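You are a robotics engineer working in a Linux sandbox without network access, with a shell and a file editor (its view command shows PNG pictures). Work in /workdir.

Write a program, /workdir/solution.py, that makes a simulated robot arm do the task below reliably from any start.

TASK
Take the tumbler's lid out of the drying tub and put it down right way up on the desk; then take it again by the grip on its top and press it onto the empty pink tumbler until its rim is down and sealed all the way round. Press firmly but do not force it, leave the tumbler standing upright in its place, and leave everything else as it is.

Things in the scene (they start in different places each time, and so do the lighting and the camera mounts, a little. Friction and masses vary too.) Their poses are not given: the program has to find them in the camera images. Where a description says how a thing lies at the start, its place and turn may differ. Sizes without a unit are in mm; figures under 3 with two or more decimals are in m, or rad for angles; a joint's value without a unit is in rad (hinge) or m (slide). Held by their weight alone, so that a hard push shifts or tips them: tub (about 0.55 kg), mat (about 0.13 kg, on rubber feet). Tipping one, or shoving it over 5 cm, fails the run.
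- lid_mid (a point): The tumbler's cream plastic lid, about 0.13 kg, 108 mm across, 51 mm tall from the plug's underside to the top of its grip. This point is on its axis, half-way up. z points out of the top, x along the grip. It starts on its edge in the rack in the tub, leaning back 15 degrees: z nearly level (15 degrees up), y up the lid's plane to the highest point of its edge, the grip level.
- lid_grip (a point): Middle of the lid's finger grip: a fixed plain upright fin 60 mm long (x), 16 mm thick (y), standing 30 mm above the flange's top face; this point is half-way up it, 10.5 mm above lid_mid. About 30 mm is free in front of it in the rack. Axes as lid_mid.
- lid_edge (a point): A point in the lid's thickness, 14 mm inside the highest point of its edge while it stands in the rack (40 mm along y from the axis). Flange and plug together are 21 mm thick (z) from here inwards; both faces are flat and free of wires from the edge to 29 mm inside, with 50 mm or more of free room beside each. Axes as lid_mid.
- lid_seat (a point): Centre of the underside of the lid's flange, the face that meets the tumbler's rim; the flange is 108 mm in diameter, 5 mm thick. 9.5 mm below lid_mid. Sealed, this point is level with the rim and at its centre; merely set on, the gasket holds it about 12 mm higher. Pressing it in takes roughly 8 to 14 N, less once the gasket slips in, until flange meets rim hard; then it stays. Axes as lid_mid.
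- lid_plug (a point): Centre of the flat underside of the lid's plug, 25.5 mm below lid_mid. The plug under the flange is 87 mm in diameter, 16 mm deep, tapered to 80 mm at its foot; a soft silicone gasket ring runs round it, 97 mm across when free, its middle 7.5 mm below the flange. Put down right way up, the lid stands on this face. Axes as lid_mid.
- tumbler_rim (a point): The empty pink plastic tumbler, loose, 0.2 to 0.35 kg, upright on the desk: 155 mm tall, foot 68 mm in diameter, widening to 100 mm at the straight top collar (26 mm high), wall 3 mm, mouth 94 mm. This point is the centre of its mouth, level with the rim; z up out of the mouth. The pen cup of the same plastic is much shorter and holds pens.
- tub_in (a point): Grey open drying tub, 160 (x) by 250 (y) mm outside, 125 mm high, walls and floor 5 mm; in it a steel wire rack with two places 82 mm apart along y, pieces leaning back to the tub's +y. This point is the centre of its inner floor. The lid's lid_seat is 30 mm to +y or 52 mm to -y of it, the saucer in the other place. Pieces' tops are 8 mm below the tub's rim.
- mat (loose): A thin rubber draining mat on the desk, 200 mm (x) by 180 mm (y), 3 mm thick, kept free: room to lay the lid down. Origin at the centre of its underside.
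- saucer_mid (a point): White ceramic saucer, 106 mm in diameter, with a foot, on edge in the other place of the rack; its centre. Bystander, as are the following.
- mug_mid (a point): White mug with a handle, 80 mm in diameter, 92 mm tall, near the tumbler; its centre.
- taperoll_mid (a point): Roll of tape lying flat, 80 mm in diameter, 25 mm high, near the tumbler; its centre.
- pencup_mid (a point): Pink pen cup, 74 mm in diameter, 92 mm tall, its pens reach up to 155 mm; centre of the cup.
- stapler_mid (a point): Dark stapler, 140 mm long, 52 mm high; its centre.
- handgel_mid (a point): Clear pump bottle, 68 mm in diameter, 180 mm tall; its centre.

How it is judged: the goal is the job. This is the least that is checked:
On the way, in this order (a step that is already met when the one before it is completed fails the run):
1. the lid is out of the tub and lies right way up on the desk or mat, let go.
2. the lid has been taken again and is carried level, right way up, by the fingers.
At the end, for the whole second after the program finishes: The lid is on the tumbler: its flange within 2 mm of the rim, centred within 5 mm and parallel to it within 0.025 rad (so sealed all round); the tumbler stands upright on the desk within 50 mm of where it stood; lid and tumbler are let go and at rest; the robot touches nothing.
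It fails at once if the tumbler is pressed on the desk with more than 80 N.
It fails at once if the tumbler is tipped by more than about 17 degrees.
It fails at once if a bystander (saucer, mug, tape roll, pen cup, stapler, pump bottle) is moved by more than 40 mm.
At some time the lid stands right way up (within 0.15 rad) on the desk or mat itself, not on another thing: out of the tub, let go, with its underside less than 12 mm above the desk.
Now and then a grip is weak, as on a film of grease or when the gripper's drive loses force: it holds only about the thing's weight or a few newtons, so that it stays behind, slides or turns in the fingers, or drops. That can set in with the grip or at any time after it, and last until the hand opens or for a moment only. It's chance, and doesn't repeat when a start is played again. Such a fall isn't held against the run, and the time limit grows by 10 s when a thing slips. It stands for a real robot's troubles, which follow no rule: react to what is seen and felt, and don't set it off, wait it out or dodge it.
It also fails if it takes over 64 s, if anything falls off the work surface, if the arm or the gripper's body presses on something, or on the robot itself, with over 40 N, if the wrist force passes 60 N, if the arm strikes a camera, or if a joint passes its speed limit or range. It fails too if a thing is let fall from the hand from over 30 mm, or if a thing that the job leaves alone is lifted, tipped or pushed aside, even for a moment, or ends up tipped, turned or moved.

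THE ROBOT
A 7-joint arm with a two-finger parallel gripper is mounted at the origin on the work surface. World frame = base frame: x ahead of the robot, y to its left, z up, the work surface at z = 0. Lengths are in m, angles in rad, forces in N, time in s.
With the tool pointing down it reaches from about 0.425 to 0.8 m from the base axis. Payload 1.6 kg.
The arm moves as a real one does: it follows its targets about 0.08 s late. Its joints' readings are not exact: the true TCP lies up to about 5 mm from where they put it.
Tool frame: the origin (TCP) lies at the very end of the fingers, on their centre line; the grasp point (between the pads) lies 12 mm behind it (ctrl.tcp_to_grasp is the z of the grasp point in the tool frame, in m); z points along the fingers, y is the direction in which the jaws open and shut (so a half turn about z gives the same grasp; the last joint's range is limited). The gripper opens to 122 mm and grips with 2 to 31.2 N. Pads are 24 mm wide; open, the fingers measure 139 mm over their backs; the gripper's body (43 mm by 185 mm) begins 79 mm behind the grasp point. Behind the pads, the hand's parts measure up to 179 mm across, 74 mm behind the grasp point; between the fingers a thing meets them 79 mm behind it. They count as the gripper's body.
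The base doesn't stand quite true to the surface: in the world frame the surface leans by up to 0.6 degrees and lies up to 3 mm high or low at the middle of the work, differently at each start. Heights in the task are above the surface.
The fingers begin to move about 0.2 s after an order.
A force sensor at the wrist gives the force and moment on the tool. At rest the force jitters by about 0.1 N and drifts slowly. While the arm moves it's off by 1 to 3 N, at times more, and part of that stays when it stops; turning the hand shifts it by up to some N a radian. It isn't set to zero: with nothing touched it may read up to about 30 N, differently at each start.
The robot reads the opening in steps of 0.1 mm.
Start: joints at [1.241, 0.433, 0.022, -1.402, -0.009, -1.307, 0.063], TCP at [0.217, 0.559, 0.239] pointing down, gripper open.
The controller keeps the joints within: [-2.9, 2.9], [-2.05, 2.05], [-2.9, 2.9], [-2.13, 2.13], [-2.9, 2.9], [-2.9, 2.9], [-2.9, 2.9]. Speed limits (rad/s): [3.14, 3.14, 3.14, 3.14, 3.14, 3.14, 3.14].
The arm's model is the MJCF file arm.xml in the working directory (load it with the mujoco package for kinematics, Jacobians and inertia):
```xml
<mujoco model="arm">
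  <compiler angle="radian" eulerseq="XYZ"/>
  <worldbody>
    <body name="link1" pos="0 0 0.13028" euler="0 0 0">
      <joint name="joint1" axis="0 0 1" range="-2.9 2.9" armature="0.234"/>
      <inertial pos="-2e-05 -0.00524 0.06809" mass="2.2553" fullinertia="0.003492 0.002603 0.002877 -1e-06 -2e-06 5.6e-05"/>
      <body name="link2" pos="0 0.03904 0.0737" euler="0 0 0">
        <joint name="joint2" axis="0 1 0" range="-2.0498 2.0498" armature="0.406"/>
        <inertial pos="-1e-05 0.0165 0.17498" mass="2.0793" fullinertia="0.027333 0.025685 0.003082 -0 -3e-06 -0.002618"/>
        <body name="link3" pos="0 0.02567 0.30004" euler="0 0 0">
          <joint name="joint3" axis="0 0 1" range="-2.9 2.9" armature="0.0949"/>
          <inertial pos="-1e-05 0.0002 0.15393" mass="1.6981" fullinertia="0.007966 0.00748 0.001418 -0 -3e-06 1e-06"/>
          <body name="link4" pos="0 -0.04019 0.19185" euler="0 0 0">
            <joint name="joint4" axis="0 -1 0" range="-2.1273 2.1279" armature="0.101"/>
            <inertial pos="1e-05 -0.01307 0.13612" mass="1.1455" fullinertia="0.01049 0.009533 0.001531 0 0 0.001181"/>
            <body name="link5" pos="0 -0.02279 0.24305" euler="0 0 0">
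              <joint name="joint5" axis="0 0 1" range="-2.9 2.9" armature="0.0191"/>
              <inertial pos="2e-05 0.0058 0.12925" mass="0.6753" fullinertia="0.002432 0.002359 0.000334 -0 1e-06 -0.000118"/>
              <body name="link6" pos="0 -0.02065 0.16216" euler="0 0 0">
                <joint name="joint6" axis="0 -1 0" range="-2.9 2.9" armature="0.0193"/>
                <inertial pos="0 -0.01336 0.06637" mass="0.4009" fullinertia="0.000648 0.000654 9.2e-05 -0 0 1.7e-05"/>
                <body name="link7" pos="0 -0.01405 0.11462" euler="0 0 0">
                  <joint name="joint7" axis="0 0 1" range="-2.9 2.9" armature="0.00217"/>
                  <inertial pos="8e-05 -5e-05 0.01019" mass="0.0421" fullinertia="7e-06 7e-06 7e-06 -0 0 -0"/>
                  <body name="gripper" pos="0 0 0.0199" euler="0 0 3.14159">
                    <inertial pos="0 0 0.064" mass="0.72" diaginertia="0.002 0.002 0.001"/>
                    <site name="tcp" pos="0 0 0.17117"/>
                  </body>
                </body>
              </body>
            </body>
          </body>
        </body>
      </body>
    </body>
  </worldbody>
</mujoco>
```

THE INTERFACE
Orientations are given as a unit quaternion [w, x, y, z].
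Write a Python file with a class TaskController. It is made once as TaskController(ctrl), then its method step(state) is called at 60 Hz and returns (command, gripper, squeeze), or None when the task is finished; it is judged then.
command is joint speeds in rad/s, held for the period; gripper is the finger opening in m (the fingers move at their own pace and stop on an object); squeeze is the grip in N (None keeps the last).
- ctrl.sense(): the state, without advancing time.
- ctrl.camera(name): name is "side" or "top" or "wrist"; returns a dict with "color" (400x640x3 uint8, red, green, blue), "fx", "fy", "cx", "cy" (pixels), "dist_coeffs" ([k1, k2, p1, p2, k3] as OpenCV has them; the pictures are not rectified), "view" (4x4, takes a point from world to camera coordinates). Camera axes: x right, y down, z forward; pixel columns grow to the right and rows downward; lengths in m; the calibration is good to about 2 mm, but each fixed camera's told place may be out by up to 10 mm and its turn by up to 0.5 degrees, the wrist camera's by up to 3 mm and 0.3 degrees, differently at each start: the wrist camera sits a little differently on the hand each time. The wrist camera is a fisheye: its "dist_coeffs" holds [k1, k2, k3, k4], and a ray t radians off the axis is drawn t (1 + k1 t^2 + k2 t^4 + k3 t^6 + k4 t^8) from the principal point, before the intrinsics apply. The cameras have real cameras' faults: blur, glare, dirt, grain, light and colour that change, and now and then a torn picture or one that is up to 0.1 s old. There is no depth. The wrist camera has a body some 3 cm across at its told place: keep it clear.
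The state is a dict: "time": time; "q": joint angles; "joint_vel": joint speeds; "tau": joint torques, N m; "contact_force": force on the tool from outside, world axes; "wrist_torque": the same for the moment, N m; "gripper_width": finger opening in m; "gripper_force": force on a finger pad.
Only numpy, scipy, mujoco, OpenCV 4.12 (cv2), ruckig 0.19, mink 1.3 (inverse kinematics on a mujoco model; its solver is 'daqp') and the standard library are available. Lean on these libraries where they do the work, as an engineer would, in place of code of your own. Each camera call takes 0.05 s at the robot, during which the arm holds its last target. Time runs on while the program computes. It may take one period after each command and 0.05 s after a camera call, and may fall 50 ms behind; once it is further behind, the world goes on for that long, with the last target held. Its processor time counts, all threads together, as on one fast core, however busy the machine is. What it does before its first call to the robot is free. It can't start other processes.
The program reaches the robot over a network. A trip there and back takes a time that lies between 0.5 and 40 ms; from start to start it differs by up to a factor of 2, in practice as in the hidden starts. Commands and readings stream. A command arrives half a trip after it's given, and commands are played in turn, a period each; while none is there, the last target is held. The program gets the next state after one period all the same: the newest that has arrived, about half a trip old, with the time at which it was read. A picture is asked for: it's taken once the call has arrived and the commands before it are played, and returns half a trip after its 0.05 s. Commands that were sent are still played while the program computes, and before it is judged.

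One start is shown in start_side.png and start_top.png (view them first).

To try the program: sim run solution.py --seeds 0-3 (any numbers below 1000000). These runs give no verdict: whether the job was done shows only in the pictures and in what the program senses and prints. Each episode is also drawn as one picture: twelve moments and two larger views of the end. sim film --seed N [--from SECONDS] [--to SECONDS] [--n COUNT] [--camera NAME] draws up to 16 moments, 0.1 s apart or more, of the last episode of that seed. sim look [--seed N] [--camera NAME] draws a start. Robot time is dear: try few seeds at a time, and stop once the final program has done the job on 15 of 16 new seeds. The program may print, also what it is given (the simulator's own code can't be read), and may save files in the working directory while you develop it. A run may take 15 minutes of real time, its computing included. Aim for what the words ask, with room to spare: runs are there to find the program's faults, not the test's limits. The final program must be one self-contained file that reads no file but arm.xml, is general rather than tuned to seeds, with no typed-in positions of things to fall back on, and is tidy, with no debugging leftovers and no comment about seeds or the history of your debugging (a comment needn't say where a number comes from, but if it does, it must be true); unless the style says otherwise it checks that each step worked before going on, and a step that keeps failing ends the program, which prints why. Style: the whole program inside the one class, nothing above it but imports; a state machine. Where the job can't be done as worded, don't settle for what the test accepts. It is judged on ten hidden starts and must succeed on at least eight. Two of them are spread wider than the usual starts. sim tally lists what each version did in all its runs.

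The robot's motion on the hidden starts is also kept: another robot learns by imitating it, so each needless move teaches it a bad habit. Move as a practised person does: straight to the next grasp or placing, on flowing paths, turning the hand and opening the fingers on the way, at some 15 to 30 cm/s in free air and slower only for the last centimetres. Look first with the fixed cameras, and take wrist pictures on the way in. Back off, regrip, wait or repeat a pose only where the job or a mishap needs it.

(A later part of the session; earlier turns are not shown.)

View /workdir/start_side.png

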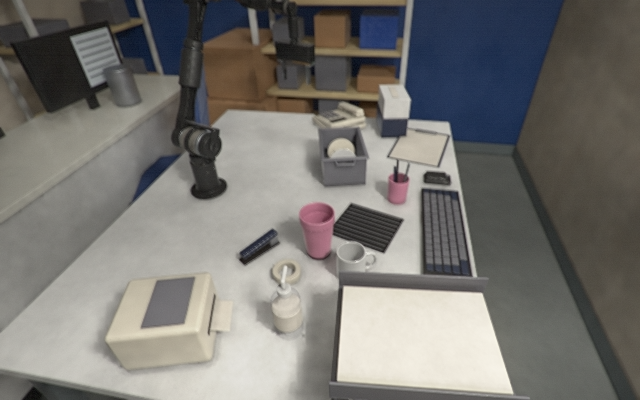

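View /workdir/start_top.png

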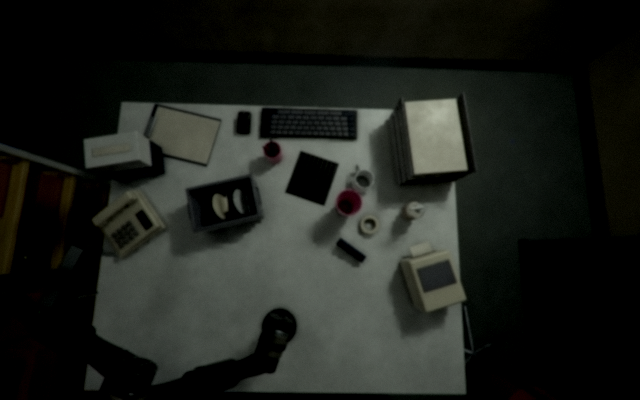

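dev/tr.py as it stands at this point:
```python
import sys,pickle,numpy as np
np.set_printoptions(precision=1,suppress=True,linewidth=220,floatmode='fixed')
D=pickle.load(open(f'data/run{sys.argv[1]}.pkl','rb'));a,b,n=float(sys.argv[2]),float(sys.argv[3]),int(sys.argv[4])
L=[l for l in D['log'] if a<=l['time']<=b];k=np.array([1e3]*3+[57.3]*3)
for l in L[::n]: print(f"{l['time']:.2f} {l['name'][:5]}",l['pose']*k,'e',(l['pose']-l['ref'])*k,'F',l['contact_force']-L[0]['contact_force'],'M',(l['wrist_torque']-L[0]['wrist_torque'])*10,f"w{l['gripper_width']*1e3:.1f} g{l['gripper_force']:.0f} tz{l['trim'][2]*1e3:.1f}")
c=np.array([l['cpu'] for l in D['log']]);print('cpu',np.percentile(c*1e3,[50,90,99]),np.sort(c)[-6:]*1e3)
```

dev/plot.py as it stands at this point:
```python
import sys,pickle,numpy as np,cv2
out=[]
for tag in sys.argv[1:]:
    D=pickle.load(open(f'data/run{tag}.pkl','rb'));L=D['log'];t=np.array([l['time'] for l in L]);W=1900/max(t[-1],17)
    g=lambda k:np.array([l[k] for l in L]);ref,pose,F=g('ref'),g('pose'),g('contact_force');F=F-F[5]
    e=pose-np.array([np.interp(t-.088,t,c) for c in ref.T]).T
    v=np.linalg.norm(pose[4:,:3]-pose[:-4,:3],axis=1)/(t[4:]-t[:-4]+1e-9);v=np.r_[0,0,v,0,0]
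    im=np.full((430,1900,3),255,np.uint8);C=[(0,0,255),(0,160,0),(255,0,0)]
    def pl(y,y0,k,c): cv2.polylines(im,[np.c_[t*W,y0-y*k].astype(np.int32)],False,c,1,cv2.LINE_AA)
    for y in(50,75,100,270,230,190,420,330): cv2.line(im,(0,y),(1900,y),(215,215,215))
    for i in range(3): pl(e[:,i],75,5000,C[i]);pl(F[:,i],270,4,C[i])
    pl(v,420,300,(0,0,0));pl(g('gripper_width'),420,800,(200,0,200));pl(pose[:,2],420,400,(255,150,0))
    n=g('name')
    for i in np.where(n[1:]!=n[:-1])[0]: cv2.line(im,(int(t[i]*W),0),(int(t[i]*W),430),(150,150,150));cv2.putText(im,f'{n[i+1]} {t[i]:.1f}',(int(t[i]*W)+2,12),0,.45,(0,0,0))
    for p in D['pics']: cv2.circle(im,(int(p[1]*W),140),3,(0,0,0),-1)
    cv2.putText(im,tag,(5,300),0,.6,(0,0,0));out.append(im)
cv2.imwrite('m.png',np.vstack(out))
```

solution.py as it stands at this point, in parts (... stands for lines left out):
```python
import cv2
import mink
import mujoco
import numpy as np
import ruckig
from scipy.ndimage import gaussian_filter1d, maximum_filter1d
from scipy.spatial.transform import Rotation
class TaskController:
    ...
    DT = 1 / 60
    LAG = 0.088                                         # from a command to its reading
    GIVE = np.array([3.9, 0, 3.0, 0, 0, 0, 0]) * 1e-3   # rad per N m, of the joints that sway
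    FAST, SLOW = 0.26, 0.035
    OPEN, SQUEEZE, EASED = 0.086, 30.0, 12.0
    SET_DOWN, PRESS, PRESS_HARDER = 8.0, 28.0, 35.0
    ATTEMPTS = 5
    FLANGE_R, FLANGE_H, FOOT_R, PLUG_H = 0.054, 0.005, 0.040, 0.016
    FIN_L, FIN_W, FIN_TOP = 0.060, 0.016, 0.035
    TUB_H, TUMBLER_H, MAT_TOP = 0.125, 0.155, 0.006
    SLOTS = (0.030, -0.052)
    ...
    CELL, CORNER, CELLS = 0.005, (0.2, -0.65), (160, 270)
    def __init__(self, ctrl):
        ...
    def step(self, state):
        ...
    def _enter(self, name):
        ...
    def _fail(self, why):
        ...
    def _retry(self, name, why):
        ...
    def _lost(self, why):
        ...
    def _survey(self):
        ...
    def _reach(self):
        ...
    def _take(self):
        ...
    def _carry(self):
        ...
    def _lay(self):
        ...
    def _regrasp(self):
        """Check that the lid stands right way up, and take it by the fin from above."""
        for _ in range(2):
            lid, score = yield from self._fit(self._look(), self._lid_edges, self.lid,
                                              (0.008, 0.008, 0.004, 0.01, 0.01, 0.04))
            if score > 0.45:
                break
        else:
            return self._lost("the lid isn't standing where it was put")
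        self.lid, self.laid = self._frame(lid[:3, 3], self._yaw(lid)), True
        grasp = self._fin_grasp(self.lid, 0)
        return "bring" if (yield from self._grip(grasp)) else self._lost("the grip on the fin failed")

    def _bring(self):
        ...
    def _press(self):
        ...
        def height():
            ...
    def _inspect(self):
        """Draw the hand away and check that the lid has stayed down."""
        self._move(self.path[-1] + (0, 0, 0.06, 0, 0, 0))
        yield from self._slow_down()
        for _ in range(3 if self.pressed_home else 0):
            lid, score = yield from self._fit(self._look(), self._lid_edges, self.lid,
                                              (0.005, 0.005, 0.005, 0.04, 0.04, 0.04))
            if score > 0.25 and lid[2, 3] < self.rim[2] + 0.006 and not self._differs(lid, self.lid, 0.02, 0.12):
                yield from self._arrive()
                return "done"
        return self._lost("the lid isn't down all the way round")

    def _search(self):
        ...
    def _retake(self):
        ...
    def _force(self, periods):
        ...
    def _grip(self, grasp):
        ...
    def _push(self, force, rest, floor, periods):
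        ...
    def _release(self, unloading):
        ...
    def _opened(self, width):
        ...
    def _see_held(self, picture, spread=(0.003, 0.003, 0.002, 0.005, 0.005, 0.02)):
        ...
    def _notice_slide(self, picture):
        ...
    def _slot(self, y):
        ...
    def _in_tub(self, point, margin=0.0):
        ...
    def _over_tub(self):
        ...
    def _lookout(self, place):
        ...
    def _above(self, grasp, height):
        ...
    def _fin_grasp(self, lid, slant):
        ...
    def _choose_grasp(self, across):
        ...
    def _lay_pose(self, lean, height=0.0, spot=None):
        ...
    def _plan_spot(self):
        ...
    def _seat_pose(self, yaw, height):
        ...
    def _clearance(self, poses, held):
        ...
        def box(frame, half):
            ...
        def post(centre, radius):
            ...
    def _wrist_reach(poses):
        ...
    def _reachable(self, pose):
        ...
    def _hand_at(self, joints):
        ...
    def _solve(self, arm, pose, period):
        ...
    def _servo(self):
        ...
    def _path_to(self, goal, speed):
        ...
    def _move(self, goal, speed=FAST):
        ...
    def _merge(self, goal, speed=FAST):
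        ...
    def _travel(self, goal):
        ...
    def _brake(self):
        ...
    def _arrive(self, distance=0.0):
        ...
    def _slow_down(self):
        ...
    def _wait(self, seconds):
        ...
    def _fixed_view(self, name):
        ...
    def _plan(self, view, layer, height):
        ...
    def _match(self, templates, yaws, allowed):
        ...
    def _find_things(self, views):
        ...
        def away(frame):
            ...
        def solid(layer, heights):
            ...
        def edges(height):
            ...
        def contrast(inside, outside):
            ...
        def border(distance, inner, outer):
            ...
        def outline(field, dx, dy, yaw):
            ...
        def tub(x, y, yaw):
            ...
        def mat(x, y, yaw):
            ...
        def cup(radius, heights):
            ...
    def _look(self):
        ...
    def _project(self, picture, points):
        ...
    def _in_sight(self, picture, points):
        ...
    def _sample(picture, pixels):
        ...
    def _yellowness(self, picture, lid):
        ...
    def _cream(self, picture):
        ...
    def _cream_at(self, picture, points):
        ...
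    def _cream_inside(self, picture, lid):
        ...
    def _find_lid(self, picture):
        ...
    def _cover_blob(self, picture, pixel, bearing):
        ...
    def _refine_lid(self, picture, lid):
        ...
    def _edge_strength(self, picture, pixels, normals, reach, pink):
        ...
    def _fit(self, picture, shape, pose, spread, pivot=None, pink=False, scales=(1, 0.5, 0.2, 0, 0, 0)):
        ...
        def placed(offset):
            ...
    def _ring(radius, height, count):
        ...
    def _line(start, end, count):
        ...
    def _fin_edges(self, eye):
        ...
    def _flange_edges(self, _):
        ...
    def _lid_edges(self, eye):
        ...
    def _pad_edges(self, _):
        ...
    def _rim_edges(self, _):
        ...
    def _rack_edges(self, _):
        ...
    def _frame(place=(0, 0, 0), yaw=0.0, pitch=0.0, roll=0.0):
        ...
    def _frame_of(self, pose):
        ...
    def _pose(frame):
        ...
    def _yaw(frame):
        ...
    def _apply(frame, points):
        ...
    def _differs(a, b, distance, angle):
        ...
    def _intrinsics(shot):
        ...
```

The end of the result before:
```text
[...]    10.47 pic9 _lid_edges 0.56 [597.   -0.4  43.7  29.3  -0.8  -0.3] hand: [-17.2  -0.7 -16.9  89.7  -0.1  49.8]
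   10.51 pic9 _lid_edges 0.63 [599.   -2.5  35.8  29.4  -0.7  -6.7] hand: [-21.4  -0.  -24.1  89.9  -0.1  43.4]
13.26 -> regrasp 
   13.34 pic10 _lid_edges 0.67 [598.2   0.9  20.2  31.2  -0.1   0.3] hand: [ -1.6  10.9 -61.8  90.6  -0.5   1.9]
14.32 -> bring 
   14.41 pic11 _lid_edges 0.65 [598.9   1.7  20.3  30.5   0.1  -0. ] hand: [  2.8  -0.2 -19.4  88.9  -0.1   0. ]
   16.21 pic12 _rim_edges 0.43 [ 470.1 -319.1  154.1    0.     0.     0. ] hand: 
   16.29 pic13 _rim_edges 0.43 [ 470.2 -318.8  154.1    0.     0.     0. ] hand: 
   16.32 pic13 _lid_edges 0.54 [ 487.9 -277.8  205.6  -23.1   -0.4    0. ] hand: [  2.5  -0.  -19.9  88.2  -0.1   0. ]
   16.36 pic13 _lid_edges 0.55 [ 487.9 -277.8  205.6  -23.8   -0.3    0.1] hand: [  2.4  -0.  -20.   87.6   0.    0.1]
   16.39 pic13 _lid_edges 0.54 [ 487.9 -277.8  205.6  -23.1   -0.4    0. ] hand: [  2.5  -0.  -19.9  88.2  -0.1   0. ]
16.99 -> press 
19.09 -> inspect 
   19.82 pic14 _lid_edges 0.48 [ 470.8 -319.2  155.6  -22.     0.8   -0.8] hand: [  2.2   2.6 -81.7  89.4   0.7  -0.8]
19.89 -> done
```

```bash
cd /workdir; python dev/plot.py 14643 22117 12089 12660; cp m.png m2.png; cat > dev/zoom.py <<'E'
import sys,pickle,numpy as np,cv2
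sys.path.insert(0,'.');import solution
class C: tcp_to_grasp=-.0115
s=solution.TaskController(C());o=[]
for a in sys.argv[1:]:
    tag,i=a.split(':');i=int(i);D=pickle.load(open(f'data/run{tag}.pkl','rb'));p=D['pics'][i][3]
    im=cv2.resize(p['color'][130:320,240:440,::-1],None,fx=3.2,fy=3.2,interpolation=cv2.INTER_CUBIC)
    for f,c in zip([f for f in D['fits'] if f[0]==i and f[1]=='_lid_edges'],((0,0,255),(255,0,0),(0,255,0))):
        p=dict(p,view=f[6]);T=f[3]
        for u in s._project(p,s._apply(T,s._lid_edges(s._apply(np.linalg.inv(T),np.linalg.inv(p['view'])[:3,3]))[:,:3])): cv2.circle(im,tuple(((u-(240,130)+.5)*3.2).astype(int)),1,c,-1)
    cv2.putText(im,a,(5,20),0,.6,(0,255,255));o.append(im)
while len(o)%3:o.append(o[0]*0)
cv2.imwrite('m.png',np.vstack([np.hstack(o[i:i+3]) for i in range(0,len(o),3)]))
E
python dev/zoom.py 14643:8 22117:8 12089:8 12660:9 12660:8 22117:12; python dev/tr.py 12089 7.4 10.5 4
```

View /workdir/m.png

View /workdir/m2.png

```text
7.42 lay [ 506.2 -102.8   66.3  -90.6  -50.9    0.8] e [ 1.2  3.5  2.6 -0.3  0.1  0.6] F [0.0 0.0 0.0] M [0.0 0.0 0.0] w59.8 g30 tz-2.9
7.49 lay [ 506.1 -103.7   65.4  -90.4  -51.1    0.6] e [ 1.1  2.5  3.1 -0.1 -0.1  0.4] F [0.0 0.1 1.5] M [-0.8  0.2 -0.0] w59.9 g12 tz-3.0
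7.56 lay [ 506.3 -104.3   63.8  -90.2  -51.1    0.5] e [ 1.3  2.0  3.8  0.0 -0.1  0.3] F [-0.2 -0.2  1.2] M [-0.7 -0.0  0.3] w59.9 g12 tz-3.0
7.62 lay [ 505.8 -105.5   61.3  -90.1  -51.1    0.3] e [ 0.8  0.8  3.6  0.1 -0.1  0.1] F [0.0 0.2 1.0] M [-0.4 -0.1 -0.0] w59.9 g12 tz-3.0
7.69 lay [ 505.1 -107.1   58.8  -90.1  -51.2    0.1] e [ 0.1 -0.8  3.4  0.1 -0.1 -0.1] F [ 0.5 -0.7  0.9] M [-0.6  0.0 -0.1] w59.9 g12 tz-3.0
7.76 lay [ 504.9 -107.9   56.2  -90.1  -51.2    0.1] e [-0.1 -1.6  3.1  0.1 -0.1 -0.2] F [ 0.2 -0.4  1.0] M [-0.5  0.0 -0.0] w59.9 g12 tz-3.0
7.83 lay [ 504.8 -108.2   53.7  -90.1  -51.2    0.0] e [-0.2 -2.0  3.0  0.1 -0.1 -0.2] F [0.1 0.1 0.8] M [-0.5  0.0 -0.1] w59.9 g12 tz-3.0
7.89 lay [ 504.8 -108.3   51.3  -90.1  -51.2    0.0] e [-0.2 -2.0  2.9  0.1 -0.1 -0.2] F [-0.3 -0.1  0.3] M [-0.4  0.1  0.2] w59.9 g12 tz-3.0
7.96 lay [ 504.8 -108.2   48.9  -90.1  -51.1    0.0] e [-0.2 -2.0  2.8  0.1 -0.1 -0.2] F [-0.2 -0.4  0.9] M [-0.5  0.0  0.1] w59.9 g12 tz-3.0
8.03 lay [ 504.8 -108.3   46.8  -90.1  -51.2    0.0] e [-0.2 -2.0  3.1  0.1 -0.2 -0.2] F [ 0.3 -0.9  0.9] M [-1.8 -0.1  0.1] w59.9 g12 tz-3.0
8.09 lay [ 505.0 -108.4   45.4  -89.4  -51.3   -0.5] e [ 0.0 -2.1  3.4  0.8 -0.2 -0.7] F [-0.2  0.6  3.5] M [-3.7  0.2 -0.4] w59.9 g12 tz-3.0
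8.16 lay [ 505.0 -108.0   43.0  -89.5  -51.2   -0.4] e [-0.0 -1.7  2.6  0.7 -0.2 -0.6] F [-0.3  1.3  3.0] M [-3.3  0.8 -0.3] w59.9 g12 tz-3.0
8.22 lay [ 504.9 -107.9   41.5  -89.7  -51.2   -0.3] e [-0.1 -1.7  2.6  0.5 -0.1 -0.5] F [-0.8  0.4  3.4] M [-3.6  1.2 -0.2] w59.9 g12 tz-3.0
8.29 lay [ 504.9 -107.9   39.8  -89.9  -51.2   -0.1] e [-0.1 -1.6  2.4  0.4 -0.1 -0.3] F [-0.0  2.3  5.8] M [-4.0  1.9 -0.8] w59.9 g12 tz-3.0
8.36 lay [ 504.9 -107.9   39.7  -89.9  -51.3   -0.2] e [-0.1 -1.6  2.5  0.4 -0.3 -0.4] F [-1.1  3.0  9.4] M [-7.4  4.6 -2.8] w59.9 g12 tz-3.0
8.43 lay [ 504.9 -107.9   39.8  -89.9  -51.4   -0.1] e [-0.1 -1.6  2.0  0.4 -0.3 -0.4] F [-0.8  2.8  9.7] M [-7.7  4.1 -2.1] w59.9 g12 tz-3.0
8.49 lay [ 504.9 -107.9   39.8  -89.9  -51.4   -0.1] e [-0.1 -1.6  1.7  0.4 -0.3 -0.4] F [-0.7  2.8  9.3] M [-7.6  4.6 -2.2] w59.9 g12 tz-3.0
8.56 lay [ 504.9 -107.9   39.8  -89.9  -51.3   -0.1] e [-0.1 -1.6  0.7  0.3 -0.3 -0.3] F [-1.0  2.9  9.3] M [-7.4  4.4 -2.2] w59.9 g12 tz-3.0
8.62 lay [ 504.9 -107.8   39.8  -89.9  -51.4   -0.1] e [-0.1 -1.6  0.0  0.3 -0.3 -0.4] F [-0.4  2.1  9.4] M [-8.0  3.7 -1.2] w59.9 g12 tz-3.0
8.69 lay [ 506.7 -107.9   39.3  -90.3  -51.2    0.4] e [ 1.7 -1.6 -0.4  0.0 -0.2  0.2] F [0.9 1.4 7.6] M [-7.7  0.1  0.7] w64.2 g2 tz-3.0
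8.76 lay [ 509.0 -107.1   39.5  -90.0  -51.2    0.6] e [ 4.0 -0.8 -0.3  0.3 -0.2  0.4] F [3.9 0.7 6.3] M [-8.6 -3.3  4.8] w75.0 g2 tz-3.0
8.82 lay [ 506.6 -107.6   39.3  -90.0  -51.2    0.2] e [ 1.6 -1.3 -1.8  0.3 -0.2 -0.0] F [2.4 0.1 6.9] M [-10.2  -1.3   4.0] w83.2 g3 tz-2.9
8.89 lay [ 506.3 -107.5   39.4  -90.1  -51.1    0.2] e [ 1.3 -1.2 -5.4  0.1 -0.1  0.0] F [ 2.9 -1.0  5.6] M [-9.3 -2.2  5.1] w85.2 g2 tz-2.8
8.96 lay [ 502.8 -106.5   39.8  -90.8  -50.6    0.2] e [ -2.2  -0.2 -10.8  -0.5  -0.3  -0.1] F [ 1.5 -0.9  2.6] M [-4.7 -1.4  2.7] w85.8 g1 tz-2.6
9.03 lay [ 498.9 -105.5   43.3  -91.7  -50.1    0.4] e [ -6.1   0.8 -13.9  -1.5  -1.1   0.2] F [-2.0  0.2  2.7] M [-2.8  0.8 -1.2] w86.0 g0 tz-2.3
9.09 lay [ 500.2 -105.5   50.8  -90.8  -49.0   -0.1] e [ -4.8   0.7 -12.1  -0.5  -2.4  -0.3] F [1.2 0.2 2.5] M [-3.1 -0.8  0.8] w86.0 g0 tz-2.1
9.16 lay [ 499.3 -105.7   57.1  -90.9  -47.0   -0.2] e [-5.7  0.4 -9.4 -0.6 -3.6 -0.3] F [0.0 0.6 2.8] M [-3.2  0.1 -0.2] w86.0 g0 tz-2.0
9.22 lay [ 499.3 -105.6   61.8  -90.8  -44.1   -0.2] e [-5.7  0.4 -5.8 -0.5 -4.8 -0.3] F [0.3 0.0 1.8] M [-3.4 -0.3  0.1] w86.0 g0 tz-1.9
9.29 lay [ 498.1 -106.1   63.8  -90.7  -40.3   -0.4] e [-6.9 -0.2 -4.0 -0.5 -5.8 -0.5] F [0.6 0.0 1.0] M [-4.1 -0.1  0.1] w86.0 g0 tz-1.8
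9.36 lay [ 497.1 -106.1   64.2  -90.6  -35.9   -0.6] e [-7.9 -0.3 -3.5 -0.4 -6.2 -0.7] F [-0.2 -0.2  2.0] M [-4.7  0.3 -0.1] w86.0 g0 tz-1.7
9.43 lay [ 497.1 -105.2   64.5  -90.5  -31.0   -0.7] e [-7.9  0.5 -3.3 -0.2 -6.3 -0.8] F [-0.5 -0.7  2.1] M [-5.5  0.3 -0.0] w86.0 g0 tz-1.7
9.49 lay [ 497.0 -104.7   64.7  -90.5  -26.1   -0.7] e [-8.0  0.8 -3.1 -0.2 -6.4 -0.8] F [-0.0 -1.2  1.7] M [-6.4  0.5 -0.0] w86.0 g0 tz-1.7
9.56 lay [ 496.7 -104.7   64.7  -90.5  -21.1   -0.8] e [-8.3  0.7 -3.1 -0.2 -6.3 -0.8] F [-0.5  0.8  1.6] M [-7.3  0.5  0.0] w86.0 g0 tz-1.6
9.62 lay [ 496.4 -105.5   64.8  -90.6  -16.3   -0.8] e [-8.6 -0.2 -3.0 -0.4 -6.0 -0.8] F [-0.6  1.2  2.2] M [-8.3  0.6 -0.1] w86.0 g0 tz-1.6
9.69 lay [ 496.2 -106.3   64.8  -90.8  -11.6   -0.8] e [-8.8 -1.2 -2.9 -0.5 -5.1 -0.8] F [-0.6  0.9  2.2] M [-8.8  1.1  0.1] w86.0 g0 tz-1.5
9.76 lay [ 496.4 -107.7   64.7  -90.9   -7.6   -0.8] e [-8.6 -2.6 -3.0 -0.7 -4.1 -0.8] F [ 0.2 -0.3  1.9] M [-10.2   0.8   0.2] w86.0 g0 tz-1.4
9.82 lay [ 496.6 -106.5   65.0  -90.8   -4.4   -0.8] e [-8.4 -1.5 -2.7 -0.6 -2.8 -0.8] F [-1.0  0.0  2.0] M [-10.8   1.1   0.2] w86.0 g0 tz-1.3
9.89 lay [ 497.4 -104.2   66.1  -90.6   -1.9   -0.7] e [-7.6  0.9 -1.7 -0.3 -1.5 -0.7] F [0.2 1.3 1.4] M [-10.4   1.1   0.4] w86.0 g0 tz-1.1
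10.01 regra [ 498.8 -105.7   68.0  -90.7   -0.2   -0.4] e [-6.2 -0.7  0.2 -0.4 -0.1 -0.4] F [-0.6 -0.1  1.7] M [-11.8   1.3   0.3] w86.0 g0 tz-1.1
10.07 regra [ 499.6 -104.0   68.6  -90.4    0.2   -0.4] e [-5.2  1.0  1.3 -0.1  0.2 -0.4] F [-1.0  0.7  1.6] M [-10.9   1.7   0.1] w86.0 g0 tz-1.2
10.14 regra [ 502.4 -103.7   69.6  -90.2    0.2   -0.1] e [-1.5  1.4  4.2  0.2  0.2 -0.1] F [-0.3  0.4  2.6] M [-11.1   1.1   0.2] w86.0 g0 tz-1.4
10.21 regra [ 504.9 -103.4   68.6  -90.1    0.1    0.3] e [2.7 1.9 6.7 0.5 0.1 0.3] F [0.1 0.8 1.9] M [-11.2   1.2   0.2] w86.0 g0 tz-1.7
10.28 regra [ 506.5 -103.0   66.4  -90.2    0.1    0.5] e [6.7 2.4 9.4 0.7 0.1 0.5] F [0.0 1.2 3.0] M [-10.7   1.1   0.3] w86.0 g0 tz-2.0
10.34 searc [ 507.2 -104.6   64.5  -91.4    0.1    0.8] e [ 0.0  0.0 -0.0  0.0  0.0  0.0] F [ 0.1  2.4 16.4] M [-6.6  7.8 -1.4] w86.0 g6 tz-2.3
10.41 searc [ 507.3 -104.4   64.4  -91.3    0.0    0.7] e [ 0.1  0.2 -0.1  0.1 -0.0 -0.0] F [-1.6  2.0 16.0] M [-9.6 11.3  0.2] w86.0 g7 tz-2.6
10.47 searc [ 507.4 -104.8   64.7  -91.8    0.1    0.7] e [ 0.2 -0.2  0.2 -0.3  0.0 -0.1] F [-1.7  1.8 10.6] M [-8.4  8.0 -0.3] w86.0 g4 tz-2.7
cpu [0.0 0.8 6.4] [  7.4   8.2   8.8   8.9   9.7 326.4]
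```

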